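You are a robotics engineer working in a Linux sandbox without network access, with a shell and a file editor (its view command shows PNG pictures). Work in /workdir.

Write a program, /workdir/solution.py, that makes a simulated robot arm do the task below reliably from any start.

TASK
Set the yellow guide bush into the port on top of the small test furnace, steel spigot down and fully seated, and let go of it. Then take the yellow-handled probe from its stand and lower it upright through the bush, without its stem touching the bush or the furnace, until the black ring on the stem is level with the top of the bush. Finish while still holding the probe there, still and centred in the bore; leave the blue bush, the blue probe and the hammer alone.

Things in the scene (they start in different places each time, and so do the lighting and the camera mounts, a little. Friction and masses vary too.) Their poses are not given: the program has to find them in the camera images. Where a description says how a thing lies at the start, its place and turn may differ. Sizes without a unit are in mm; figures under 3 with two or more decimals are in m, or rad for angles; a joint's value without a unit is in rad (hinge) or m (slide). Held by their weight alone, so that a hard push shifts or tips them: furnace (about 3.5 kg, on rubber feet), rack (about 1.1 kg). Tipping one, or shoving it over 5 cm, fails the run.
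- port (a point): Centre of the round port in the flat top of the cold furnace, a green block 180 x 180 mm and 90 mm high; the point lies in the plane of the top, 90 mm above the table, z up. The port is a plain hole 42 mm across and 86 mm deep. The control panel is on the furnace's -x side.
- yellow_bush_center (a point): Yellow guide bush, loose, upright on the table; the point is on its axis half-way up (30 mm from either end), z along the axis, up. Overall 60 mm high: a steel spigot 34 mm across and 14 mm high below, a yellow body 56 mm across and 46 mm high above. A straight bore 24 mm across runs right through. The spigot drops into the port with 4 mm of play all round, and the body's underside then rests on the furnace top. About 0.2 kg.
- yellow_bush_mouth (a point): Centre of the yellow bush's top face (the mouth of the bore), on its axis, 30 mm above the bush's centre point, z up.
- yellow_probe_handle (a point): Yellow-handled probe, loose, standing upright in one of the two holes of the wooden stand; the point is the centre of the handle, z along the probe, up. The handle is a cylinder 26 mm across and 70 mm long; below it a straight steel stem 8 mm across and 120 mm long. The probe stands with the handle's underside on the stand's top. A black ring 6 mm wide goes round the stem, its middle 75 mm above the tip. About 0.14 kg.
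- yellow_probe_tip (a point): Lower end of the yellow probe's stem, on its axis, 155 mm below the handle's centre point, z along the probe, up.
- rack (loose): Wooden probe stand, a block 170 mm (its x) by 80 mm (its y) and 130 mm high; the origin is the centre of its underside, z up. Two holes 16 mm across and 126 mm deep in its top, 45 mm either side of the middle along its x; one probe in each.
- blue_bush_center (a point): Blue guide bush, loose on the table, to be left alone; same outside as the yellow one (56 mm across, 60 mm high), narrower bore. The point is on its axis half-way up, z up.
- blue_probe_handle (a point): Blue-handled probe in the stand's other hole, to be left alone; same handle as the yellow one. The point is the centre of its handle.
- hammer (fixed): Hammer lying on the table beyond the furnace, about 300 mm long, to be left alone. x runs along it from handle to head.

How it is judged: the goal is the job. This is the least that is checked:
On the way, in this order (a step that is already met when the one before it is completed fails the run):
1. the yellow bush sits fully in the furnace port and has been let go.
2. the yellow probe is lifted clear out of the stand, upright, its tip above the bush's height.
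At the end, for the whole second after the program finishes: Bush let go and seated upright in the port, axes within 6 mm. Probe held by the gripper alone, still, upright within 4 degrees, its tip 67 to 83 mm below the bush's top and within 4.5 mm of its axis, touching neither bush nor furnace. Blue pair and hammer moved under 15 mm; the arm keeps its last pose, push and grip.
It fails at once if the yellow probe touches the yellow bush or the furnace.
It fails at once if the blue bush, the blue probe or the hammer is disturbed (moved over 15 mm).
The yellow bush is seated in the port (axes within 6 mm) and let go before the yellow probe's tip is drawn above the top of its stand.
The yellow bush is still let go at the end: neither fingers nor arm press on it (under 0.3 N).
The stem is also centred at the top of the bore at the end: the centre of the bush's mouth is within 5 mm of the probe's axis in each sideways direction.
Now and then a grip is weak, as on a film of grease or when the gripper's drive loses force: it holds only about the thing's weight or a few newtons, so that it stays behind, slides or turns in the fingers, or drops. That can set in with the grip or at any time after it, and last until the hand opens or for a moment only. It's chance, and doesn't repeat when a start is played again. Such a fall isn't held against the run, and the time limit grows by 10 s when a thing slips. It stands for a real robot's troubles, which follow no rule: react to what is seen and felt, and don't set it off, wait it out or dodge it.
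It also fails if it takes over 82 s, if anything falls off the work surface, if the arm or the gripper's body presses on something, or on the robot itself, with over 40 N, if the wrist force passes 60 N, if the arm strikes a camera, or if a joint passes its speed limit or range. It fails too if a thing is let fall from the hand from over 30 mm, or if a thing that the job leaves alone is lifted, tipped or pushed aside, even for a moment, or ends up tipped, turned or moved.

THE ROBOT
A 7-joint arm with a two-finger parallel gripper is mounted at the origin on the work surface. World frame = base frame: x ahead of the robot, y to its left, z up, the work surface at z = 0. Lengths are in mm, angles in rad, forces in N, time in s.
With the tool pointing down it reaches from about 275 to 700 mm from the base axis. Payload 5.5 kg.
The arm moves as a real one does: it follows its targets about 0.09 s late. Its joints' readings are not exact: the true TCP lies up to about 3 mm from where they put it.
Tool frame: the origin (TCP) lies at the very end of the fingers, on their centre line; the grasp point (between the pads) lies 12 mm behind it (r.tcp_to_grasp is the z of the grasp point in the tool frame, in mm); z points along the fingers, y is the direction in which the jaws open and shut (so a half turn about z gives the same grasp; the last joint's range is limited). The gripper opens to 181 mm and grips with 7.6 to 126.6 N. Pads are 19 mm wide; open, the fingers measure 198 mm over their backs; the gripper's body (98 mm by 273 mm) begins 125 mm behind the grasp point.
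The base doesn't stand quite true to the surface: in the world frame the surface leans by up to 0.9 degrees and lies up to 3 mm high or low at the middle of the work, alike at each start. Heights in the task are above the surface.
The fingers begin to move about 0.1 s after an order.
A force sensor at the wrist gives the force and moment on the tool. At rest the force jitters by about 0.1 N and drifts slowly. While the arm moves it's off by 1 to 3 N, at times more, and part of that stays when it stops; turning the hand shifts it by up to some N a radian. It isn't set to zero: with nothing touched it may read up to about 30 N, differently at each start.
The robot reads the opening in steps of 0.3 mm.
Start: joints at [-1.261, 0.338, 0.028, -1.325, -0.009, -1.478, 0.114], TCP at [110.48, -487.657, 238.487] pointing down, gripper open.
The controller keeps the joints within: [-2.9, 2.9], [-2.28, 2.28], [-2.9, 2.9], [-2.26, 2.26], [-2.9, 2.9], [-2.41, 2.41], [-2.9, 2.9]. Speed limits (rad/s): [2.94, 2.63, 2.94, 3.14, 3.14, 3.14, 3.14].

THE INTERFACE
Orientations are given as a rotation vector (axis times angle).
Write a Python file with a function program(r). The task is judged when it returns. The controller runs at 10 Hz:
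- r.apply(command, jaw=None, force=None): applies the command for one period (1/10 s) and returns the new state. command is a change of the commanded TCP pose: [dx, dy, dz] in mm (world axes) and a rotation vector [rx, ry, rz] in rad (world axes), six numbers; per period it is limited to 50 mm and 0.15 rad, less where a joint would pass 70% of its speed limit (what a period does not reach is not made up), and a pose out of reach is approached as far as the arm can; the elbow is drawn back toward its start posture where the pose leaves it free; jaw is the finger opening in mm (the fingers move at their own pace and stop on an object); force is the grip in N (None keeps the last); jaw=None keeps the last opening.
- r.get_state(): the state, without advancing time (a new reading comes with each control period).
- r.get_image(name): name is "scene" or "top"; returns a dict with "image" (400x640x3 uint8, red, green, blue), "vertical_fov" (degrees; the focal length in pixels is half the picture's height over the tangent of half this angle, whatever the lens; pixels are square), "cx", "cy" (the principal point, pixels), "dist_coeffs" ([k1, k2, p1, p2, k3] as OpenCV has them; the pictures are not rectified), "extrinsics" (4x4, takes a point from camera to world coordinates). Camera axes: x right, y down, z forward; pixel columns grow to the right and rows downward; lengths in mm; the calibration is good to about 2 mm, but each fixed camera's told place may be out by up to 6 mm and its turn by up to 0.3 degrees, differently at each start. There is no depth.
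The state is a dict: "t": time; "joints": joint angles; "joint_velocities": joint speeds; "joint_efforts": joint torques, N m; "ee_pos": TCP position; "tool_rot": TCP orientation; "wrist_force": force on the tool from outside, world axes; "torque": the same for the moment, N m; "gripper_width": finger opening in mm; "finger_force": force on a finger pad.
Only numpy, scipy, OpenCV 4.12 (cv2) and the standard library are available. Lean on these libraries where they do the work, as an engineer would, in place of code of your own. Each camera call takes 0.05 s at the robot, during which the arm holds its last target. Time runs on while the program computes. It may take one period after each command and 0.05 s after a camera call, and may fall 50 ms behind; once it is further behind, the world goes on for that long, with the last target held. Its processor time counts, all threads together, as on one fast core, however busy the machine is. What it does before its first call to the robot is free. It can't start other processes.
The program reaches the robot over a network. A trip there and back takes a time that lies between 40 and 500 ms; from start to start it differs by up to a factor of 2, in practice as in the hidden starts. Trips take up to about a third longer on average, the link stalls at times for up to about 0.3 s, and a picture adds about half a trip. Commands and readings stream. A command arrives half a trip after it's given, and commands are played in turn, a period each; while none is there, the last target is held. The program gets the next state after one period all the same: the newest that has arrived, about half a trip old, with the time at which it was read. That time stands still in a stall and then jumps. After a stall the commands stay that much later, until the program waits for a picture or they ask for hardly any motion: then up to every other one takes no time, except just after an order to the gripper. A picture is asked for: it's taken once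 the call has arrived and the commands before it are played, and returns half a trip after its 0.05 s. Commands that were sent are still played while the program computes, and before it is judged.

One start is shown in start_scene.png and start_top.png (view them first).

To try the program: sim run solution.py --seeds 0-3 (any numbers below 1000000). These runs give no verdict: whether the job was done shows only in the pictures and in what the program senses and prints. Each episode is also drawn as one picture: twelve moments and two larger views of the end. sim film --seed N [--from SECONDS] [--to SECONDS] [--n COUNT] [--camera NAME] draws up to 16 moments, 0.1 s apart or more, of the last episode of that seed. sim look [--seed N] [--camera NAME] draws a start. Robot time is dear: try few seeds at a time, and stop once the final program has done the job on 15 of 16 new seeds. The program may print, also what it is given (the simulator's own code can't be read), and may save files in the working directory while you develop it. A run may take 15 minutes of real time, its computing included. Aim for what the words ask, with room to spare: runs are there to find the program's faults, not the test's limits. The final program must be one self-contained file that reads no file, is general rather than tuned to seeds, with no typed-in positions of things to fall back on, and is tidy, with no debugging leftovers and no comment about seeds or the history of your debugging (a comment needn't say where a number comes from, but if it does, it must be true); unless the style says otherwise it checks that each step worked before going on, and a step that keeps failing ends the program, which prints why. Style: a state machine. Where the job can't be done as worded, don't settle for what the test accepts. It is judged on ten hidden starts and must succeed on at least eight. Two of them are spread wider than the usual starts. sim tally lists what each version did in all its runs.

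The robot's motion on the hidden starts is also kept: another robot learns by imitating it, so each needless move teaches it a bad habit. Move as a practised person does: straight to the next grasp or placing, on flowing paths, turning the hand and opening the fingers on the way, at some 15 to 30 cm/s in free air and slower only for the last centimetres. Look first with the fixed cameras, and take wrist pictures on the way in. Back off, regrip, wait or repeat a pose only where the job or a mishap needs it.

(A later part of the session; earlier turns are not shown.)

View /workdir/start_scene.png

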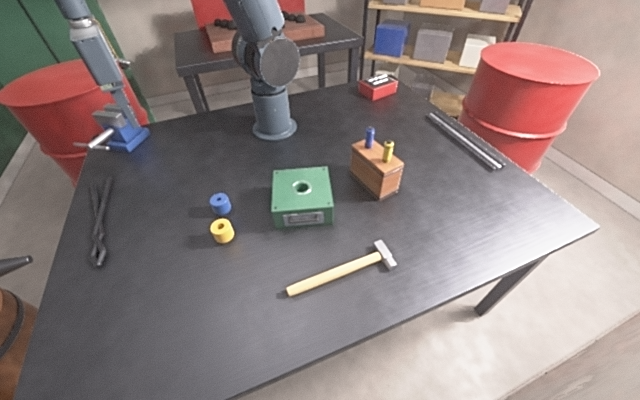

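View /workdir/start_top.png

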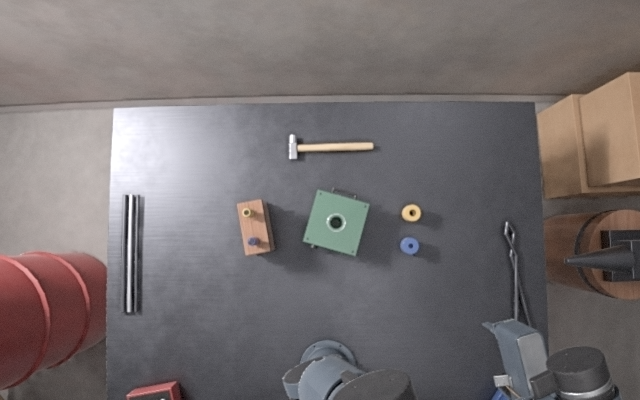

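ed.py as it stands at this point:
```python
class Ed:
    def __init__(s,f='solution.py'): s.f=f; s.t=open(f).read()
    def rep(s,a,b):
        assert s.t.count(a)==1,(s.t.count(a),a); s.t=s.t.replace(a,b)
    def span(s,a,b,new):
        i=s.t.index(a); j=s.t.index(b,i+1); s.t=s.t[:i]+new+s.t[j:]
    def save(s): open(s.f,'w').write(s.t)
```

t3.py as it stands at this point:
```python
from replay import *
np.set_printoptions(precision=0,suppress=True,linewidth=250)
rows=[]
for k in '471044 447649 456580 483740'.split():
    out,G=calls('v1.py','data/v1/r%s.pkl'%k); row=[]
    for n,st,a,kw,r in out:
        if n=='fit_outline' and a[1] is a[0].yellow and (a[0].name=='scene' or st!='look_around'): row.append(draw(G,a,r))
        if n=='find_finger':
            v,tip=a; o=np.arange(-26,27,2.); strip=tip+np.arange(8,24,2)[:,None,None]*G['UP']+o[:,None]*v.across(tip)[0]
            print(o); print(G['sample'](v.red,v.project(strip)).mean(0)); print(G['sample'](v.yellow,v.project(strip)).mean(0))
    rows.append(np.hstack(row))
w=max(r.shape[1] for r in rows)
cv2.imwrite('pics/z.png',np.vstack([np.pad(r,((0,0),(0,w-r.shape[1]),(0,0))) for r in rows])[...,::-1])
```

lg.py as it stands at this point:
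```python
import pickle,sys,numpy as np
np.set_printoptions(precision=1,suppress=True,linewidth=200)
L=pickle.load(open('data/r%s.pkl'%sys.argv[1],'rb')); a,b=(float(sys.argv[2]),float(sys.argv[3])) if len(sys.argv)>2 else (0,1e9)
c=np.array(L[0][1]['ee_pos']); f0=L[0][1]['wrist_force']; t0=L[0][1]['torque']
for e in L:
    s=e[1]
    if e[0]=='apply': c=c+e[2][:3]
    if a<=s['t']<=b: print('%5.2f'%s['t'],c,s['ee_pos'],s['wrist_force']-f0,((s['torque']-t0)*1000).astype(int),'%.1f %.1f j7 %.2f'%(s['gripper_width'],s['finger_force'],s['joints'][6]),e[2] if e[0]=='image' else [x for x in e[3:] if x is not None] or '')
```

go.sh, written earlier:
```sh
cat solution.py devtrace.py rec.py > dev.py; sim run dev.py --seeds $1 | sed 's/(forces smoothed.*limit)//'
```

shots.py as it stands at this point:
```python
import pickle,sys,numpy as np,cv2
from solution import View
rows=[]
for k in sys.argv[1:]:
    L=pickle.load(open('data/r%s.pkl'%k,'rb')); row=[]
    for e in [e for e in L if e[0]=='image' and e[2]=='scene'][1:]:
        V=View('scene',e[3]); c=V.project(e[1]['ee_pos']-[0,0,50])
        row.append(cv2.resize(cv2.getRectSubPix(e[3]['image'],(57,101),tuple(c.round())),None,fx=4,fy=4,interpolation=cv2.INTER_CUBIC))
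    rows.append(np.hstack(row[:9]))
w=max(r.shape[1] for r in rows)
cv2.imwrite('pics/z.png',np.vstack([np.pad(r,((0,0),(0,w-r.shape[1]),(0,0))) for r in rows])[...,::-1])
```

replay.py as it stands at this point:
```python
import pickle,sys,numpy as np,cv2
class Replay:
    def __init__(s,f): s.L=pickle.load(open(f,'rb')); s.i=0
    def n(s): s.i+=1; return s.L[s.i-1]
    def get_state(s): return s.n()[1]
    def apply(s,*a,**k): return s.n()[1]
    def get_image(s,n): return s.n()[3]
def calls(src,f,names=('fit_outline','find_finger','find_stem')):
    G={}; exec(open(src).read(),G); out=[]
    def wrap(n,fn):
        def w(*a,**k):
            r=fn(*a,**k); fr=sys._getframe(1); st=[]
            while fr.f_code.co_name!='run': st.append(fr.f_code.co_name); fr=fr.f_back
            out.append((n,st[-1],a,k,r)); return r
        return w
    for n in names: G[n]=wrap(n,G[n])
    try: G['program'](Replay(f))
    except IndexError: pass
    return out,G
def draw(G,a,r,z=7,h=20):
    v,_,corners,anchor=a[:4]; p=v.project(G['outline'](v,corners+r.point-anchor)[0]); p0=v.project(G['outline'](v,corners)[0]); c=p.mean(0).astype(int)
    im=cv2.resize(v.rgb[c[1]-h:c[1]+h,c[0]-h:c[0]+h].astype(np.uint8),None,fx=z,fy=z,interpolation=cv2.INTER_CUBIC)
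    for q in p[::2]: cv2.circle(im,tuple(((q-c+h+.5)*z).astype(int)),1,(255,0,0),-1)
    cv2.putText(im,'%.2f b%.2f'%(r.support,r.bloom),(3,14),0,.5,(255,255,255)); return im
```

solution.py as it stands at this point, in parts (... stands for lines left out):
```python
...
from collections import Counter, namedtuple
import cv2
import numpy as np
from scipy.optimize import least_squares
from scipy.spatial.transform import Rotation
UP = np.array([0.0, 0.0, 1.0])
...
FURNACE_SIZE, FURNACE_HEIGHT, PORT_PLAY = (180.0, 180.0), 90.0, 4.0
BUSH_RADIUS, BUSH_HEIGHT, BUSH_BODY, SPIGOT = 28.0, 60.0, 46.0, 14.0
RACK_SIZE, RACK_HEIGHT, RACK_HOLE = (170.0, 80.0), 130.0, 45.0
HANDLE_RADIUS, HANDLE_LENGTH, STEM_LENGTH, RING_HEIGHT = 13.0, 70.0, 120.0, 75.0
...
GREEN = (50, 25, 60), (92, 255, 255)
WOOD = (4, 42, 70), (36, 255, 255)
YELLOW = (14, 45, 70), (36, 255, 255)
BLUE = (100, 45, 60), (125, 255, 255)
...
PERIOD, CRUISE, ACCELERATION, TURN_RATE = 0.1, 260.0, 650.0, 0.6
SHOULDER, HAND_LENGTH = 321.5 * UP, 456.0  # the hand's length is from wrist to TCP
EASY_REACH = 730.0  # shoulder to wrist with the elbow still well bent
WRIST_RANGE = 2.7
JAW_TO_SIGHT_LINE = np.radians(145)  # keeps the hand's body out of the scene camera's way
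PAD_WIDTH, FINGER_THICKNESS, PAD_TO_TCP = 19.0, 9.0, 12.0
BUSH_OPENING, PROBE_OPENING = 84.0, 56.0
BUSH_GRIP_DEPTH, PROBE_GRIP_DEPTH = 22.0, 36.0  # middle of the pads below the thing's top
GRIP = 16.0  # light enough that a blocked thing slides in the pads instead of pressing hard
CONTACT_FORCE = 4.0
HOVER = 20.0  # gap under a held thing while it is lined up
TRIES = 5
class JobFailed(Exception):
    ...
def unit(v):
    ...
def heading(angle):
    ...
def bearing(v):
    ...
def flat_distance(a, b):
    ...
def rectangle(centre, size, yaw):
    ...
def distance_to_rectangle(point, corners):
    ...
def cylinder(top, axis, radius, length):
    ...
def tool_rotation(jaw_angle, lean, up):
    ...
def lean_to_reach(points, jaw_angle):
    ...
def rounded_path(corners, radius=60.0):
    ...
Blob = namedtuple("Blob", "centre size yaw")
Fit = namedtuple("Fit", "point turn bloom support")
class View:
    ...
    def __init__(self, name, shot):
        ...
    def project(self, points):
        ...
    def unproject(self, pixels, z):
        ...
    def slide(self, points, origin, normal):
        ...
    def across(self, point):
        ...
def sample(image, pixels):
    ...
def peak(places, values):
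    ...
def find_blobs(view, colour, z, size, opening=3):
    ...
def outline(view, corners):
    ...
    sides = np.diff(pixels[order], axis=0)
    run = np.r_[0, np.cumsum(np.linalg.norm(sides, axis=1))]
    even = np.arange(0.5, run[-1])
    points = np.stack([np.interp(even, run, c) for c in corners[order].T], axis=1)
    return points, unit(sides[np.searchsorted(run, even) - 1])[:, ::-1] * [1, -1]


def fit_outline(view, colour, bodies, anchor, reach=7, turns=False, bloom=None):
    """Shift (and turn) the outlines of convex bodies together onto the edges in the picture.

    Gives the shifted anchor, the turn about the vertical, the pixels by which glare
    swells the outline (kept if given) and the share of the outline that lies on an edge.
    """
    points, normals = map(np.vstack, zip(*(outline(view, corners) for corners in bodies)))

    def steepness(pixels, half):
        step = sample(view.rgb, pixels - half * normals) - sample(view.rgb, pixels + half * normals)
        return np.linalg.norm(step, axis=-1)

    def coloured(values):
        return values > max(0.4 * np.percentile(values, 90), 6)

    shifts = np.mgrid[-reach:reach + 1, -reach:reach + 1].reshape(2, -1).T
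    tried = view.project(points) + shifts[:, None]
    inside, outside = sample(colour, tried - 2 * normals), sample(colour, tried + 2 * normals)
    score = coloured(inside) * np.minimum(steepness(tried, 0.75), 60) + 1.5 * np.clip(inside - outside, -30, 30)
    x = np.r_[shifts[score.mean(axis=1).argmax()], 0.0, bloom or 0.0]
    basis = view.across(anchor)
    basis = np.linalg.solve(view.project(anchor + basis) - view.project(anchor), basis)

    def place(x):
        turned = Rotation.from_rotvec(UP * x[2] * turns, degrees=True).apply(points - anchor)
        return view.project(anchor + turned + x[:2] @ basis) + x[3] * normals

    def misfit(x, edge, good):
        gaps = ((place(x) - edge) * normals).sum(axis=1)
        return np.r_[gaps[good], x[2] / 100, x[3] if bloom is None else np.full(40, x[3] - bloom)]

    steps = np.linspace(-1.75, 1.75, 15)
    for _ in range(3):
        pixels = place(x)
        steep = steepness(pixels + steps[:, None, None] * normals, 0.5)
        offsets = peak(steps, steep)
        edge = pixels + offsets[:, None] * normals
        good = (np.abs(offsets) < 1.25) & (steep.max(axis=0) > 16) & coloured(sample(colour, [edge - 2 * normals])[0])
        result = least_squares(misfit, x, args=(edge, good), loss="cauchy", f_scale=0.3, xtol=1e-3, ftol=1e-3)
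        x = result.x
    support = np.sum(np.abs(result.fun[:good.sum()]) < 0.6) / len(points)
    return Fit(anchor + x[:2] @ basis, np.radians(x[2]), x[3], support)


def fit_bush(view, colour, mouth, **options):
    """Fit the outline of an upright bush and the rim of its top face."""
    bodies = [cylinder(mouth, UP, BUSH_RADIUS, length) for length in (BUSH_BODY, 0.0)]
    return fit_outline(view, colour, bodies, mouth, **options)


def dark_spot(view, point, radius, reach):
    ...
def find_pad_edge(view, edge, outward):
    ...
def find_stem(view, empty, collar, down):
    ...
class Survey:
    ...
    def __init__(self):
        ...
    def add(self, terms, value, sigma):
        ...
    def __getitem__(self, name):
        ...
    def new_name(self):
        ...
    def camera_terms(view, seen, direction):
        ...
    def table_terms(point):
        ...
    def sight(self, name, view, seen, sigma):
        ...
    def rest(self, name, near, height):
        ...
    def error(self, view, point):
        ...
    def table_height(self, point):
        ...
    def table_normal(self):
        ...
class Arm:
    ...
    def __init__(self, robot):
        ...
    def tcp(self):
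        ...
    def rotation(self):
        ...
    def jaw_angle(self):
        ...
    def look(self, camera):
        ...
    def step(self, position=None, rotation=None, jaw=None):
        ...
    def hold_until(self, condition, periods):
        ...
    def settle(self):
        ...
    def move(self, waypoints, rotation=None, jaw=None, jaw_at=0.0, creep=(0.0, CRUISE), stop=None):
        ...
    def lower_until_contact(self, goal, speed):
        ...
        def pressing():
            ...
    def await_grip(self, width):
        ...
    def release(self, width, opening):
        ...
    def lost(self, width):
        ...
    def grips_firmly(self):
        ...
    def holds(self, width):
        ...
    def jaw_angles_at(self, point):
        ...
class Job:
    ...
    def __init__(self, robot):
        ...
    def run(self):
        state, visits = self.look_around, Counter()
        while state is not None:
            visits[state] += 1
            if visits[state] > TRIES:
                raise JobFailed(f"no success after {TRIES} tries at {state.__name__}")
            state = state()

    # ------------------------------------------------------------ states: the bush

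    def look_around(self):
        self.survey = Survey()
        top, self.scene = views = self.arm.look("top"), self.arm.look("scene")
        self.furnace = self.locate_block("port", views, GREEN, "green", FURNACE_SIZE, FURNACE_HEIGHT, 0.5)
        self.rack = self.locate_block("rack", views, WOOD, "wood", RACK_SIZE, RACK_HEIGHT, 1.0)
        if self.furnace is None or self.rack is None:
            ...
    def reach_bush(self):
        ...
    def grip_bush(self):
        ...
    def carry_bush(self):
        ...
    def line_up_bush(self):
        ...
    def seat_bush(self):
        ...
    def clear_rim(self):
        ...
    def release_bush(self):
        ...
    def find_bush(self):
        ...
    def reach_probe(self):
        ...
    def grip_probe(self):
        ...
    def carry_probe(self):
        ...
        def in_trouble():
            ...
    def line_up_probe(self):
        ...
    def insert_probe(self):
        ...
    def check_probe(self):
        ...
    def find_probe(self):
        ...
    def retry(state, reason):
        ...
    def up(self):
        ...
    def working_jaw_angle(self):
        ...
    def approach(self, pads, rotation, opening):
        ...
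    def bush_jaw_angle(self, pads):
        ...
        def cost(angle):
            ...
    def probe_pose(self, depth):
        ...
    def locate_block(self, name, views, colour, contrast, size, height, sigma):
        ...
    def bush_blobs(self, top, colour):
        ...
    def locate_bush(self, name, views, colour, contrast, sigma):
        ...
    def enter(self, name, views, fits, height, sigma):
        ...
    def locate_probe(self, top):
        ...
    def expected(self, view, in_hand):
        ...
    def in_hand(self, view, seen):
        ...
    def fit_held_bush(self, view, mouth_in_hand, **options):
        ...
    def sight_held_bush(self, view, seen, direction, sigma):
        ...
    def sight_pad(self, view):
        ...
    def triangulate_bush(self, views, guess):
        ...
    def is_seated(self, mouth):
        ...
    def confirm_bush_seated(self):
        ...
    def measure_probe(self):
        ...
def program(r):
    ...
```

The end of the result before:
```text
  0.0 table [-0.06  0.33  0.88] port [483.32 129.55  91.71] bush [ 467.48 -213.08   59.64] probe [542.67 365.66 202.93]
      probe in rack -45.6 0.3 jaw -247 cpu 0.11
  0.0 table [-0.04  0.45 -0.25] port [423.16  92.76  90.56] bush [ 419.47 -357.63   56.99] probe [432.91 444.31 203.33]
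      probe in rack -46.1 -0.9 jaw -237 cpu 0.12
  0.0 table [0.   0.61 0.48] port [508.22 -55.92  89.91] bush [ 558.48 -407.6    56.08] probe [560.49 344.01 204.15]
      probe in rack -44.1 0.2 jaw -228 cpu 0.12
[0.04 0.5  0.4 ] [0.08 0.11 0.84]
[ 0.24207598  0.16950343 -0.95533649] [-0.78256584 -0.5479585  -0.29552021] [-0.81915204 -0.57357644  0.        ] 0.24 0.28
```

```bash
cd /workdir; cat >> devtrace.py <<'E'
#EXP
_rel=Arm.release
def _release(self,width,opening):
    if not self.grips_firmly() and abs(self.state['gripper_width']-width)<3:
        o=[self.state['finger_force']]
        for i in range(5): self.state=self.robot.apply(np.zeros(6),jaw=0,force=60); o.append(self.state['finger_force'])
        print('   WEAK, squeezing:',np.array(o))
    _rel(self,width,opening)
Arm.release=_release
E
cp solution.py v2.py; sh go.sh 3-6
cat > t3.py <<'E'
from replay import *
rows=[]
for k in sys.argv[2:]:
    out,G=calls(sys.argv[1],'data/r%s.pkl'%k); row=[]
    for n,st,a,kw,r in out:
        if n=='fit_outline' and a[1] is a[0].yellow and (a[0].name=='scene' or st!='look_around'): row.append(draw(G,a,r))
    rows.append(np.hstack(row[-7:]))
w=max(r.shape[1] for r in rows)
cv2.imwrite('pics/y.png',np.vstack([np.pad(r,((0,0),(0,w-r.shape[1]),(0,0))) for r in rows])[...,::-1])
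E
python3 - <<'E'
from ed import Ed
e=Ed('replay.py')
e.span("p=v.project(G['outline']","c=p.mean","p=np.vstack([v.project(G['outline'](v,c+r.point-anchor)[0]) for c in corners]); ")
e.save()
E
python3 shots.py 471044 447649 456580 483740
```

View /workdir/pics/z.png

```text
seed 3: ran (15.94 s, 0.12 s of it while the program computed)
  peaks : {'wrist_N': 29.05, 'joint_speed': 0.55}
  printed:
      0.4 table [ 0.15  0.48 -0.07] port [574.92   9.47  90.23] bush [ 375.45 -253.62   57.41] probe [586.58 341.95 203.03]
      3.5 grip sup 0.76 [ -0.66  -0.   -33.95] jaw 122 w 56.4 port [574.84   9.52  90.23]
      6.4 hover sup 0.32 shift [-9.35  0.    0.35] [-10.01   0.   -33.6 ] port [574.84   9.52  90.23]
      7.7 seat True [ 0.01  0.03 12.96] [ 2.75  1.13 10.7 ]
    the spigot met the rim of the port; next: seat_bush
      8.3 rim [-5.01  5.94 46.  ] [ 8.37  0.07 60.  ]
      9.4 seat True [ 0.01  0.03 13.75] [ 2.81 -0.4  11.28]
    the spigot met the rim of the port; next: seat_bush
      9.9 rim [-20.7    4.15  46.  ] [-6.93 -1.67 60.  ]
     11.0 seat True [ 0.01  0.03 11.99] [2.95 0.49 9.79]
    the spigot met the rim of the port; next: seat_bush
     11.5 rim [-5.69  7.26 46.  ] [ 7.7   1.36 60.  ]
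     12.5 seat True [ 0.01  0.03 15.98] [ 3.68 -0.12 13.92]
    the spigot met the rim of the port; next: seat_bush
     13.0 rim [-12.38   6.1   46.  ] [ 3.93  0.76 60.  ]
     14.0 seat True [ 0.01  0.03 14.44] [ 2.1  -1.29 12.18]
    the spigot met the rim of the port; next: seat_bush
     14.5 rim [-21.78   1.49  46.  ] [-7.99 -4.27 60.  ]
    stopped: no success after 5 tries at seat_bush
    log 471044
seed 4: ran (14.91 s, 0.23 s of it while the program computed)
  peaks : {'wrist_N': 32.78, 'joint_speed': 0.5}
  printed:
      0.4 table [0.16 0.58 1.18] port [604.53  -5.56  91.45] bush [ 398.94 -236.48   58.49] probe [532.22 383.74 205.15]
      3.9 grip sup 0.74 [ -0.92   0.01 -34.27] jaw 126 w 56.4 port [606.1   -7.86  91.71]
      7.0 hover sup 0.36 shift [-6.67 -0.01  1.21] [ -7.59   0.   -33.06] port [606.1   -7.86  91.71]
      8.3 seat True [ 0.01  0.03 10.97] [3.14 1.53 8.5 ]
      8.6 rim [-0.95  4.77 46.  ] [11.69 -0.09 60.  ]
     12.0 lean 0.16
     12.5 SEATED False None [0.53 0.45] felt-seen None
    the bush is not seated; next: find_bush
    stopped: the yellow bush is not standing upright anywhere in sight
    log 447649
seed 5: ran (18.56 s, 0.12 s of it while the program computed)
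  peaks : {'wrist_N': 29.19, 'joint_speed': 0.49}
  printed:
      0.3 table [-0.04  0.57  0.33] port [510.73 -55.34  89.82] bush [ 519.63 -305.96   57.28] probe [514.47 356.82 203.87]
      3.8 grip sup 0.72 [ -0.86   0.   -34.34] jaw 128 w 55.1 port [510.83 -55.45  89.85]
      6.2  pad -2.5
      6.2 hover sup 0.59 shift [-0.86 -0.    1.43] [ -4.34   0.01 -34.03] port [513.01 -53.51  90.01]
      7.7 seat True [-0.    0.03 -0.75] [ 0.6  -0.84 -1.32]
     11.1 lean 0.12
     11.5 SEATED True [ 1.63 -2.38 -0.07] [0.82 0.64] felt-seen [-0.25  1.14 -0.88]
           stem 7.6/3.0 [-2.] [-8.5]
     14.9 probe True sup 0.32 collar shift [ 6.64  5.47 -0.03] stem [-7.81 -6.22  0.36] tip-mouth [-0.82 -0.05 21.45] ff 16
           stem 2.8/1.6 [0.5] [-5.25]
     17.2 probe False sup 0.47 collar shift [0. 0. 0.] stem [-7.9  -6.28  0.37] tip-mouth [  0.28   0.66 -74.24] ff 16
    log 456580
seed 6: ran (19.91 s, 0.12 s of it while the program computed)
  peaks : {'wrist_N': 33.09, 'joint_speed': 0.43}
  printed:
      0.3 table [-0.08  0.44  0.11] port [478.33  76.93  90.76] bush [ 575.17 -331.42   57.42] probe [554.7  404.08 203.12]
      4.4 grip sup 0.86 [ -0.44  -0.01 -34.4 ] jaw 119 w 56.4 port [477.9   77.86  90.83]
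      7.5  pad -3.0
      7.5 hover sup 0.46 shift [0.75 0.01 0.95] [ -2.83   0.01 -33.64] port [479.94  79.63  90.26]
      9.1 seat True [-0.01  0.03 -0.34] [ 0.66 -0.35 -1.14]
     12.2 lean 0.24
     12.9 SEATED True [-1.65 -0.21  1.25] [0.96 0.71] felt-seen [ 1.18  0.1  -3.23]
           stem 5.3/2.2 [-2.] [-7.75]
     16.0 probe True sup 0.41 collar shift [2.04 0.99 2.39] stem [-7.38 -4.08  0.27] tip-mouth [-5.14 -1.4  24.82] ff 16
           stem 4.7/2.4 [0.] [-2.75]
     18.6 probe False sup 0.38 collar shift [0. 0. 0.] stem [-7.49 -4.67  0.29] tip-mouth [ -0.14   1.38 -74.12] ff 16
    log 483740
seed 3 drawn, picture: /workdir/pics/film_22_3.png
seed 4 drawn, picture: /workdir/pics/film_22_4.png
seed 5 drawn, picture: /workdir/pics/film_22_5.png
seed 6 drawn, picture: /workdir/pics/film_22_6.png
4 run
```

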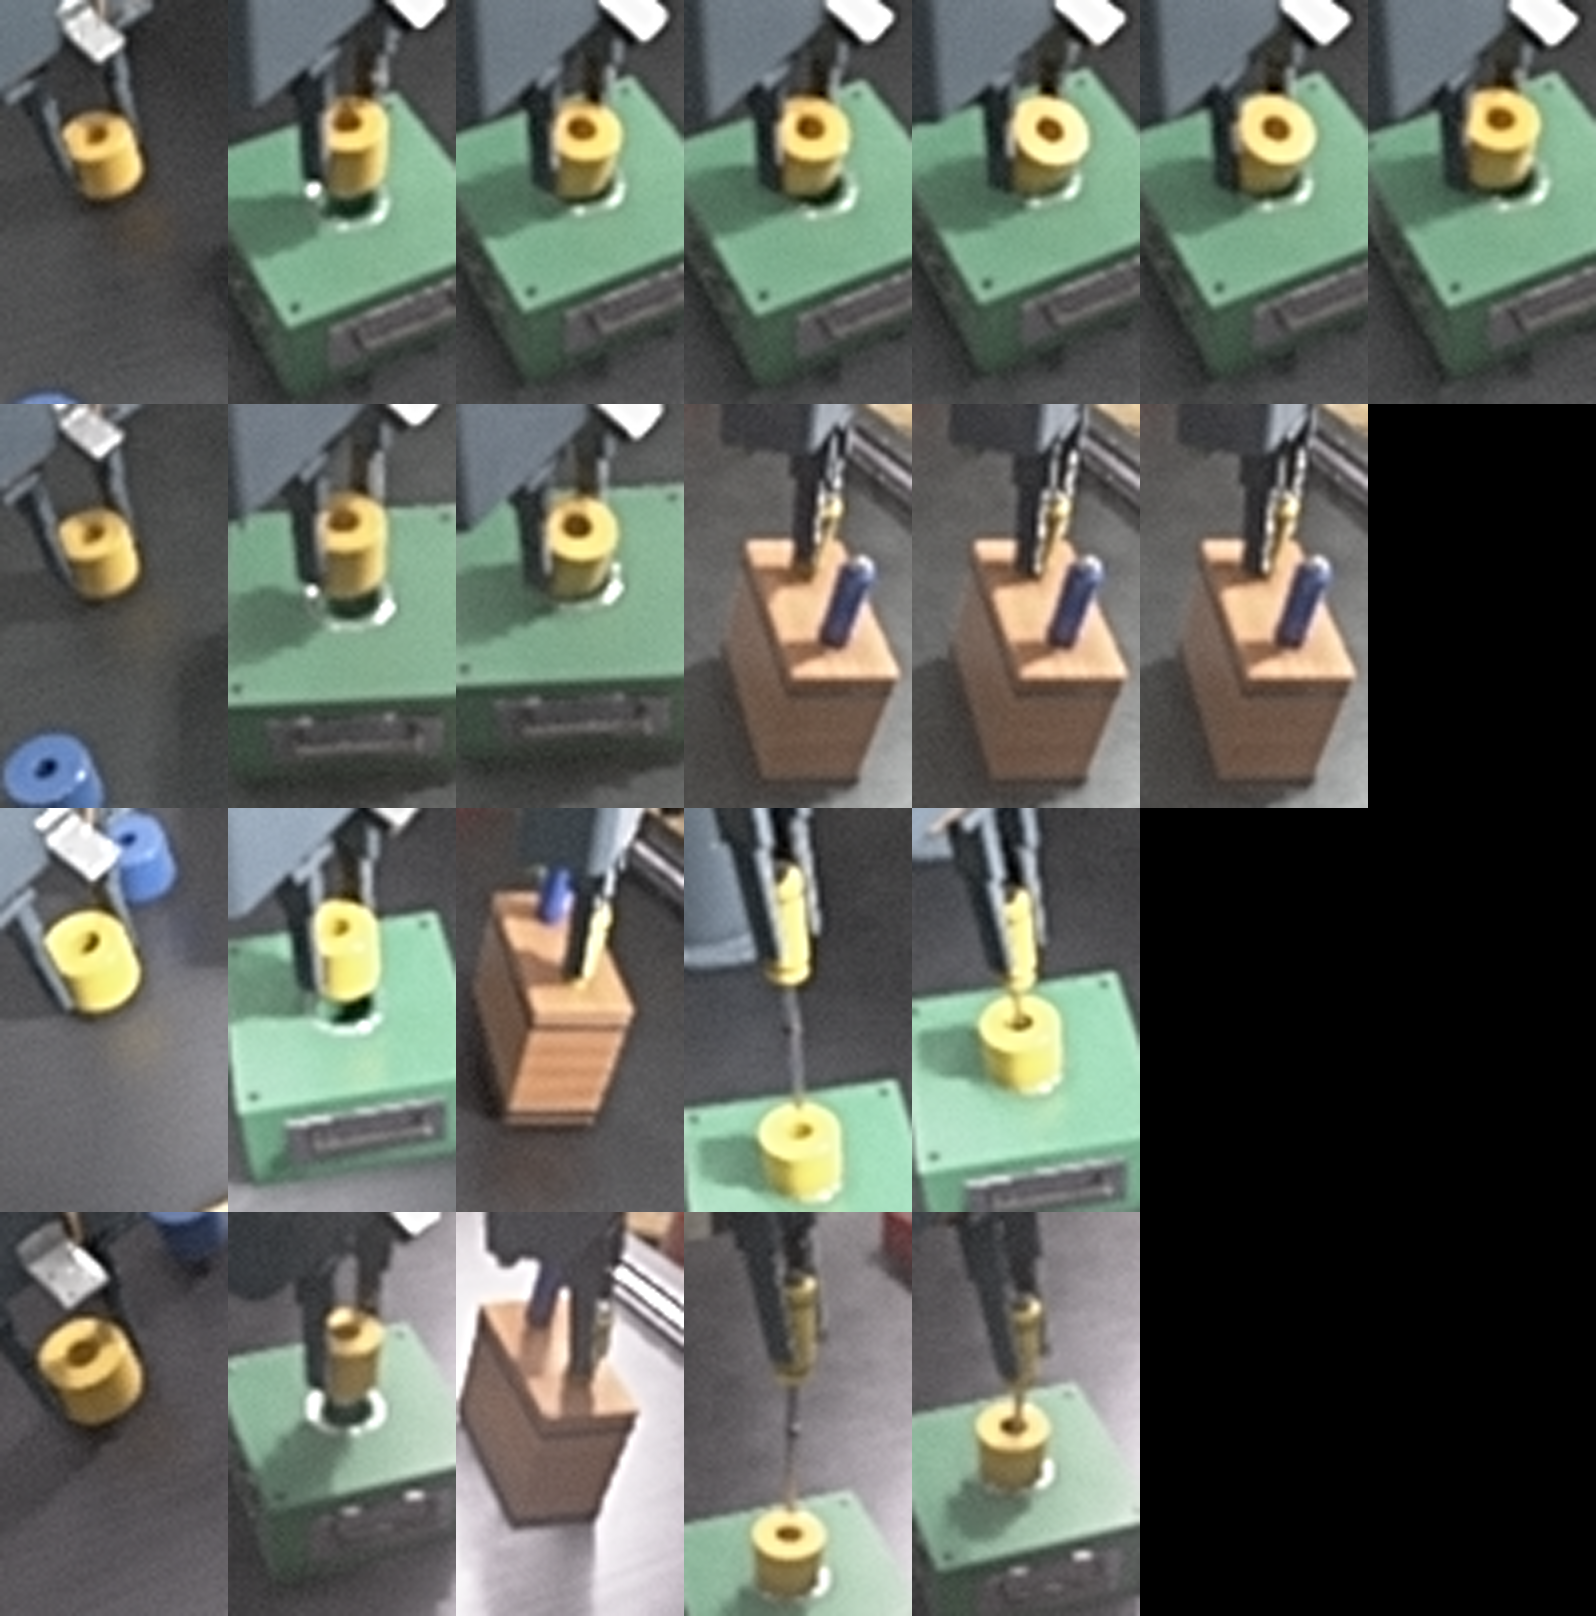

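```bash
cd /workdir; mkdir -p data/v2; cp data/r*.pkl data/v2; sed -i 's/row\[-7:\]/row[:7]/' t3.py; python3 t3.py v2.py 471044 447649 456580 483740 >/dev/null; python3 lg.py 471044 3.2 8.3
```

View /workdir/pics/y.png

```text
 3.28 [ 375.5 -253.3   23.4] [ 374.7 -253.2   23.3] [ 0.3 -2.1 -1.6] [-60  -5  22] 56.4 16.0 j7 2.06 
 3.51 [ 375.5 -253.3   23.4] [ 374.4 -253.1   23.5] [ 0.3 -1.9 -2.2] [-35  41  16] 56.4 16.0 j7 2.06 scene
 3.51 [ 375.5 -253.3   23.4] [ 374.4 -253.1   23.5] [ 0.3 -1.9 -2.2] [-35  41  16] 56.4 16.0 j7 2.06 
 3.61 [ 375.5 -253.3   26.5] [ 374.4 -253.1   23.5] [ 0.2 -2.1 -2.3] [-20  11   9] 56.4 16.0 j7 2.06 
 3.71 [ 375.5 -253.3   35.4] [ 374.4 -253.    23.5] [ 0.1 -2.1 -2.4] [-29  26  10] 56.4 16.0 j7 2.06 
 3.81 [ 375.5 -253.3   50.5] [ 372.6 -252.1   24.6] [ 0.4 -1.1 -4. ] [ 7 72 25] 56.4 16.0 j7 2.06 
 3.91 [ 375.5 -253.3   71.5] [ 371.9 -251.6   33.5] [ 0.4 -0.9 -3.4] [-32  39  -5] 56.4 16.0 j7 2.06 
 4.01 [ 375.6 -253.3   96.4] [ 373.4 -251.6   49.9] [ 0.8 -2.6 -2.9] [-64  -9  13] 56.4 16.0 j7 2.06 
 4.11 [ 377.7 -250.5  117.7] [ 374.3 -250.7   71.4] [ 0.7 -2.  -2.8] [-47  13   8] 56.4 16.0 j7 2.06 
 4.21 [ 382.4 -244.3  133.1] [ 375.8 -250.3   96. ] [ 2.1 -1.8 -2. ] [-55  39  17] 56.4 16.0 j7 2.07 
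 4.30 [ 389.7 -234.7  143.8] [ 378.  -249.3  116.4] [ 0.7 -2.6 -0.8] [-108   62   10] 56.4 16.0 j7 2.08 
 4.41 [ 400.  -221.1  150.4] [ 381.8 -244.7  133.8] [-0.2 -2.6 -1.4] [-151  108    8] 56.4 16.0 j7 2.10 
 4.51 [ 414.1 -202.5  152.3] [ 388.8 -235.1  144. ] [-0.5 -2.3 -2.1] [-157  119    5] 56.4 16.0 j7 2.13 
 4.60 [ 429.2 -182.6  152.3] [ 398.7 -222.2  149.6] [-0.6 -2.2 -1.1] [-133  111   13] 56.4 16.0 j7 2.17 
 4.71 [ 444.3 -162.7  152.3] [ 414.  -202.6  153.2] [ 0.7 -1.8 -2. ] [-74  54   2] 56.4 16.0 j7 2.23 
 4.81 [ 459.4 -142.7  152.3] [ 429.7 -182.5  155.1] [-0.1 -1.2 -3.2] [-25  38   0] 56.4 16.0 j7 2.28 
 4.90 [ 474.5 -122.8  152.3] [ 443.7 -164.   155.3] [-0.4 -0.9 -3. ] [-12  25 -14] 56.4 16.0 j7 2.33 
 5.01 [ 489.6 -102.9  152.3] [ 459.9 -142.4  155.1] [ 0.9 -2.  -2.3] [-30  40  10] 56.4 16.0 j7 2.39 
 5.11 [504.7 -83.  152.3] [ 475.  -122.5  155. ] [ 0.8 -3.3 -2.7] [-17  63   2] 56.4 16.0 j7 2.44 
 5.21 [519.8 -63.  152.3] [ 490.1 -102.7  155.1] [-0.4 -2.8 -2.7] [-30  21  -1] 56.4 16.0 j7 2.49 
 5.31 [534.9 -43.1 152.3] [505.2 -82.9 155.2] [ 1.2 -2.5 -2.9] [-43  35  29] 56.4 16.0 j7 2.54 
 5.41 [549.7 -23.6 152. ] [520.4 -63.  155.3] [ 0.3 -2.  -1.6] [-27  24  14] 56.4 16.0 j7 2.58 
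 5.51 [561.5  -8.  150.9] [535.5 -43.3 155.3] [ 0.1 -2.  -3.4] [-25  31  10] 56.4 16.0 j7 2.63 
 5.61 [569.6   2.7 148.9] [550.1 -24.  154.9] [ 1.4 -1.6 -1.8] [ 48 -51  19] 56.4 16.0 j7 2.67 
 5.71 [573.7   8.2 145.8] [561.5  -8.5 153.2] [ 0.6  0.5 -0.6] [150 -68  16] 56.4 16.0 j7 2.70 
 5.81 [574.1   8.7 139.4] [569.    1.3 150.6] [ 0.8 -1.1 -1.9] [ 64 -46  17] 56.4 16.0 j7 2.72 
 5.91 [574.2   8.8 136.3] [572.4   7.3 146.4] [ 0.8 -0.4 -1.9] [ 138 -213   -8] 56.4 16.0 j7 2.73 
 6.00 [574.2   8.8 136.3] [574.9   9.4 142.6] [-0.2 -1.5 -2.9] [ 10 -34  -1] 56.4 16.0 j7 2.73 
 6.11 [574.2   8.8 136.3] [576.7  10.8 139.5] [ 0.7 -1.4 -2.2] [ 28 -23 -12] 56.4 16.0 j7 2.73 
 6.20 [574.2   8.8 136.3] [575.5  10.2 138.2] [ 0.  -1.9 -2.2] [ 0 36 -1] 56.4 16.0 j7 2.73 
 6.43 [574.2   8.8 136.3] [575.    7.5 137.8] [ 0.4 -1.9 -2.2] [-24  27   9] 56.4 16.0 j7 2.73 scene
 6.43 [574.2   8.8 136.3] [575.    7.5 137.8] [ 0.4 -1.9 -2.2] [-24  27   9] 56.4 16.0 j7 2.73 
 6.53 [572.8   8.  135.6] [575.    7.5 137.5] [ 0.2 -1.6 -1.9] [-20  24  -2] 56.4 16.0 j7 2.73 
 6.63 [570.6   6.6 134.4] [574.4   7.4 136.7] [ 1.1 -1.1 -1.6] [-32   1   6] 56.4 16.0 j7 2.73 
 6.73 [568.7   5.5 132.6] [572.2   7.  134.6] [ 0.8 -1.2 -1.8] [  9 -12 -12] 56.4 16.0 j7 2.73 
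 6.83 [567.6   4.9 130. ] [569.5   5.6 131.9] [-0.  -2.  -2.9] [-38  41  -5] 56.4 16.0 j7 2.72 
 6.93 [567.    4.6 127.2] [567.5   4.6 129.7] [ 0.2 -1.8 -2.5] [-33  47  24] 56.4 16.0 j7 2.72 
 7.03 [566.7   4.3 124.4] [567.    4.2 128.7] [ 0.3 -2.2 -2.2] [-20  23  -4] 56.4 16.0 j7 2.72 
 7.13 [566.5   4.2 121.5] [566.8   4.1 126.9] [ 0.6 -2.  -2.9] [ 0 44 -9] 56.4 16.0 j7 2.72 
 7.23 [566.4   4.2 118.6] [566.9   4.  125.1] [ 0.8 -2.1 -2.3] [-12  11  11] 56.4 16.0 j7 2.72 
 7.32 [566.3   4.1 115.7] [567.1   3.9 123.8] [-0.  -1.9 -2.4] [-24  40   0] 56.4 16.0 j7 2.71 
 7.43 [566.3   4.1 112.8] [567.5   3.9 121.6] [ 0.4 -1.8 -2.1] [-28  19   4] 56.4 16.0 j7 2.71 
 7.53 [566.3   4.1 109.9] [567.1   3.8 118.6] [ 0.7 -2.  -2.6] [-30  55  11] 56.4 16.0 j7 2.71 
 7.63 [566.3   4.1 107. ] [568.1   4.3 115.5] [ 1.7  4.3 24.5] [1703 -275  -25] 56.4 16.0 j7 2.71 
 7.73 [566.3   4.1 115.5] [569.1   5.2 113.3] [ 2.6  5.9 27.3] [2256 -650  -14] 56.4 16.0 j7 2.71 
 7.97 [566.3   4.1 115.5] [566.7   5.1 111.7] [ 5.1  3.1 14.9] [ 1202 -1537     5] 56.4 16.0 j7 2.71 scene
 7.97 [566.3   4.1 115.5] [566.7   5.1 111.7] [ 5.1  3.1 14.9] [ 1202 -1537     5] 56.4 16.0 j7 2.71 
 8.07 [566.3   4.1 118.2] [565.2   4.9 111.8] [ 3.9  1.7 23. ] [1189 -916   29] 56.4 16.0 j7 2.71 
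 8.18 [566.3   4.1 124.9] [564.9   4.8 112. ] [ 5.  -0.1 15.5] [  647 -1290   -22] 56.4 16.0 j7 2.71 
 8.28 [566.3   4.1 127.5] [562.8   4.5 113.3] [-0.1 -1.3 -2.8] [-26 -18  10] 56.4 16.0 j7 2.71 
Traceback (most recent call last):
  File "/workdir/t3.py", line 4, in <module>
    out,G=calls(sys.argv[1],'data/r%s.pkl'%k); row=[]
          ~~~~~^^^^^^^^^^^^^^^^^^^^^^^^^^^^^^
  File "/workdir/replay.py", line 16, in calls
    for n in names: G[n]=wrap(n,G[n])
                                ~^^^
KeyError: 'find_finger'
```

```text
The path /workdir/pics/y.png does not exist. Please provide a valid path.
```

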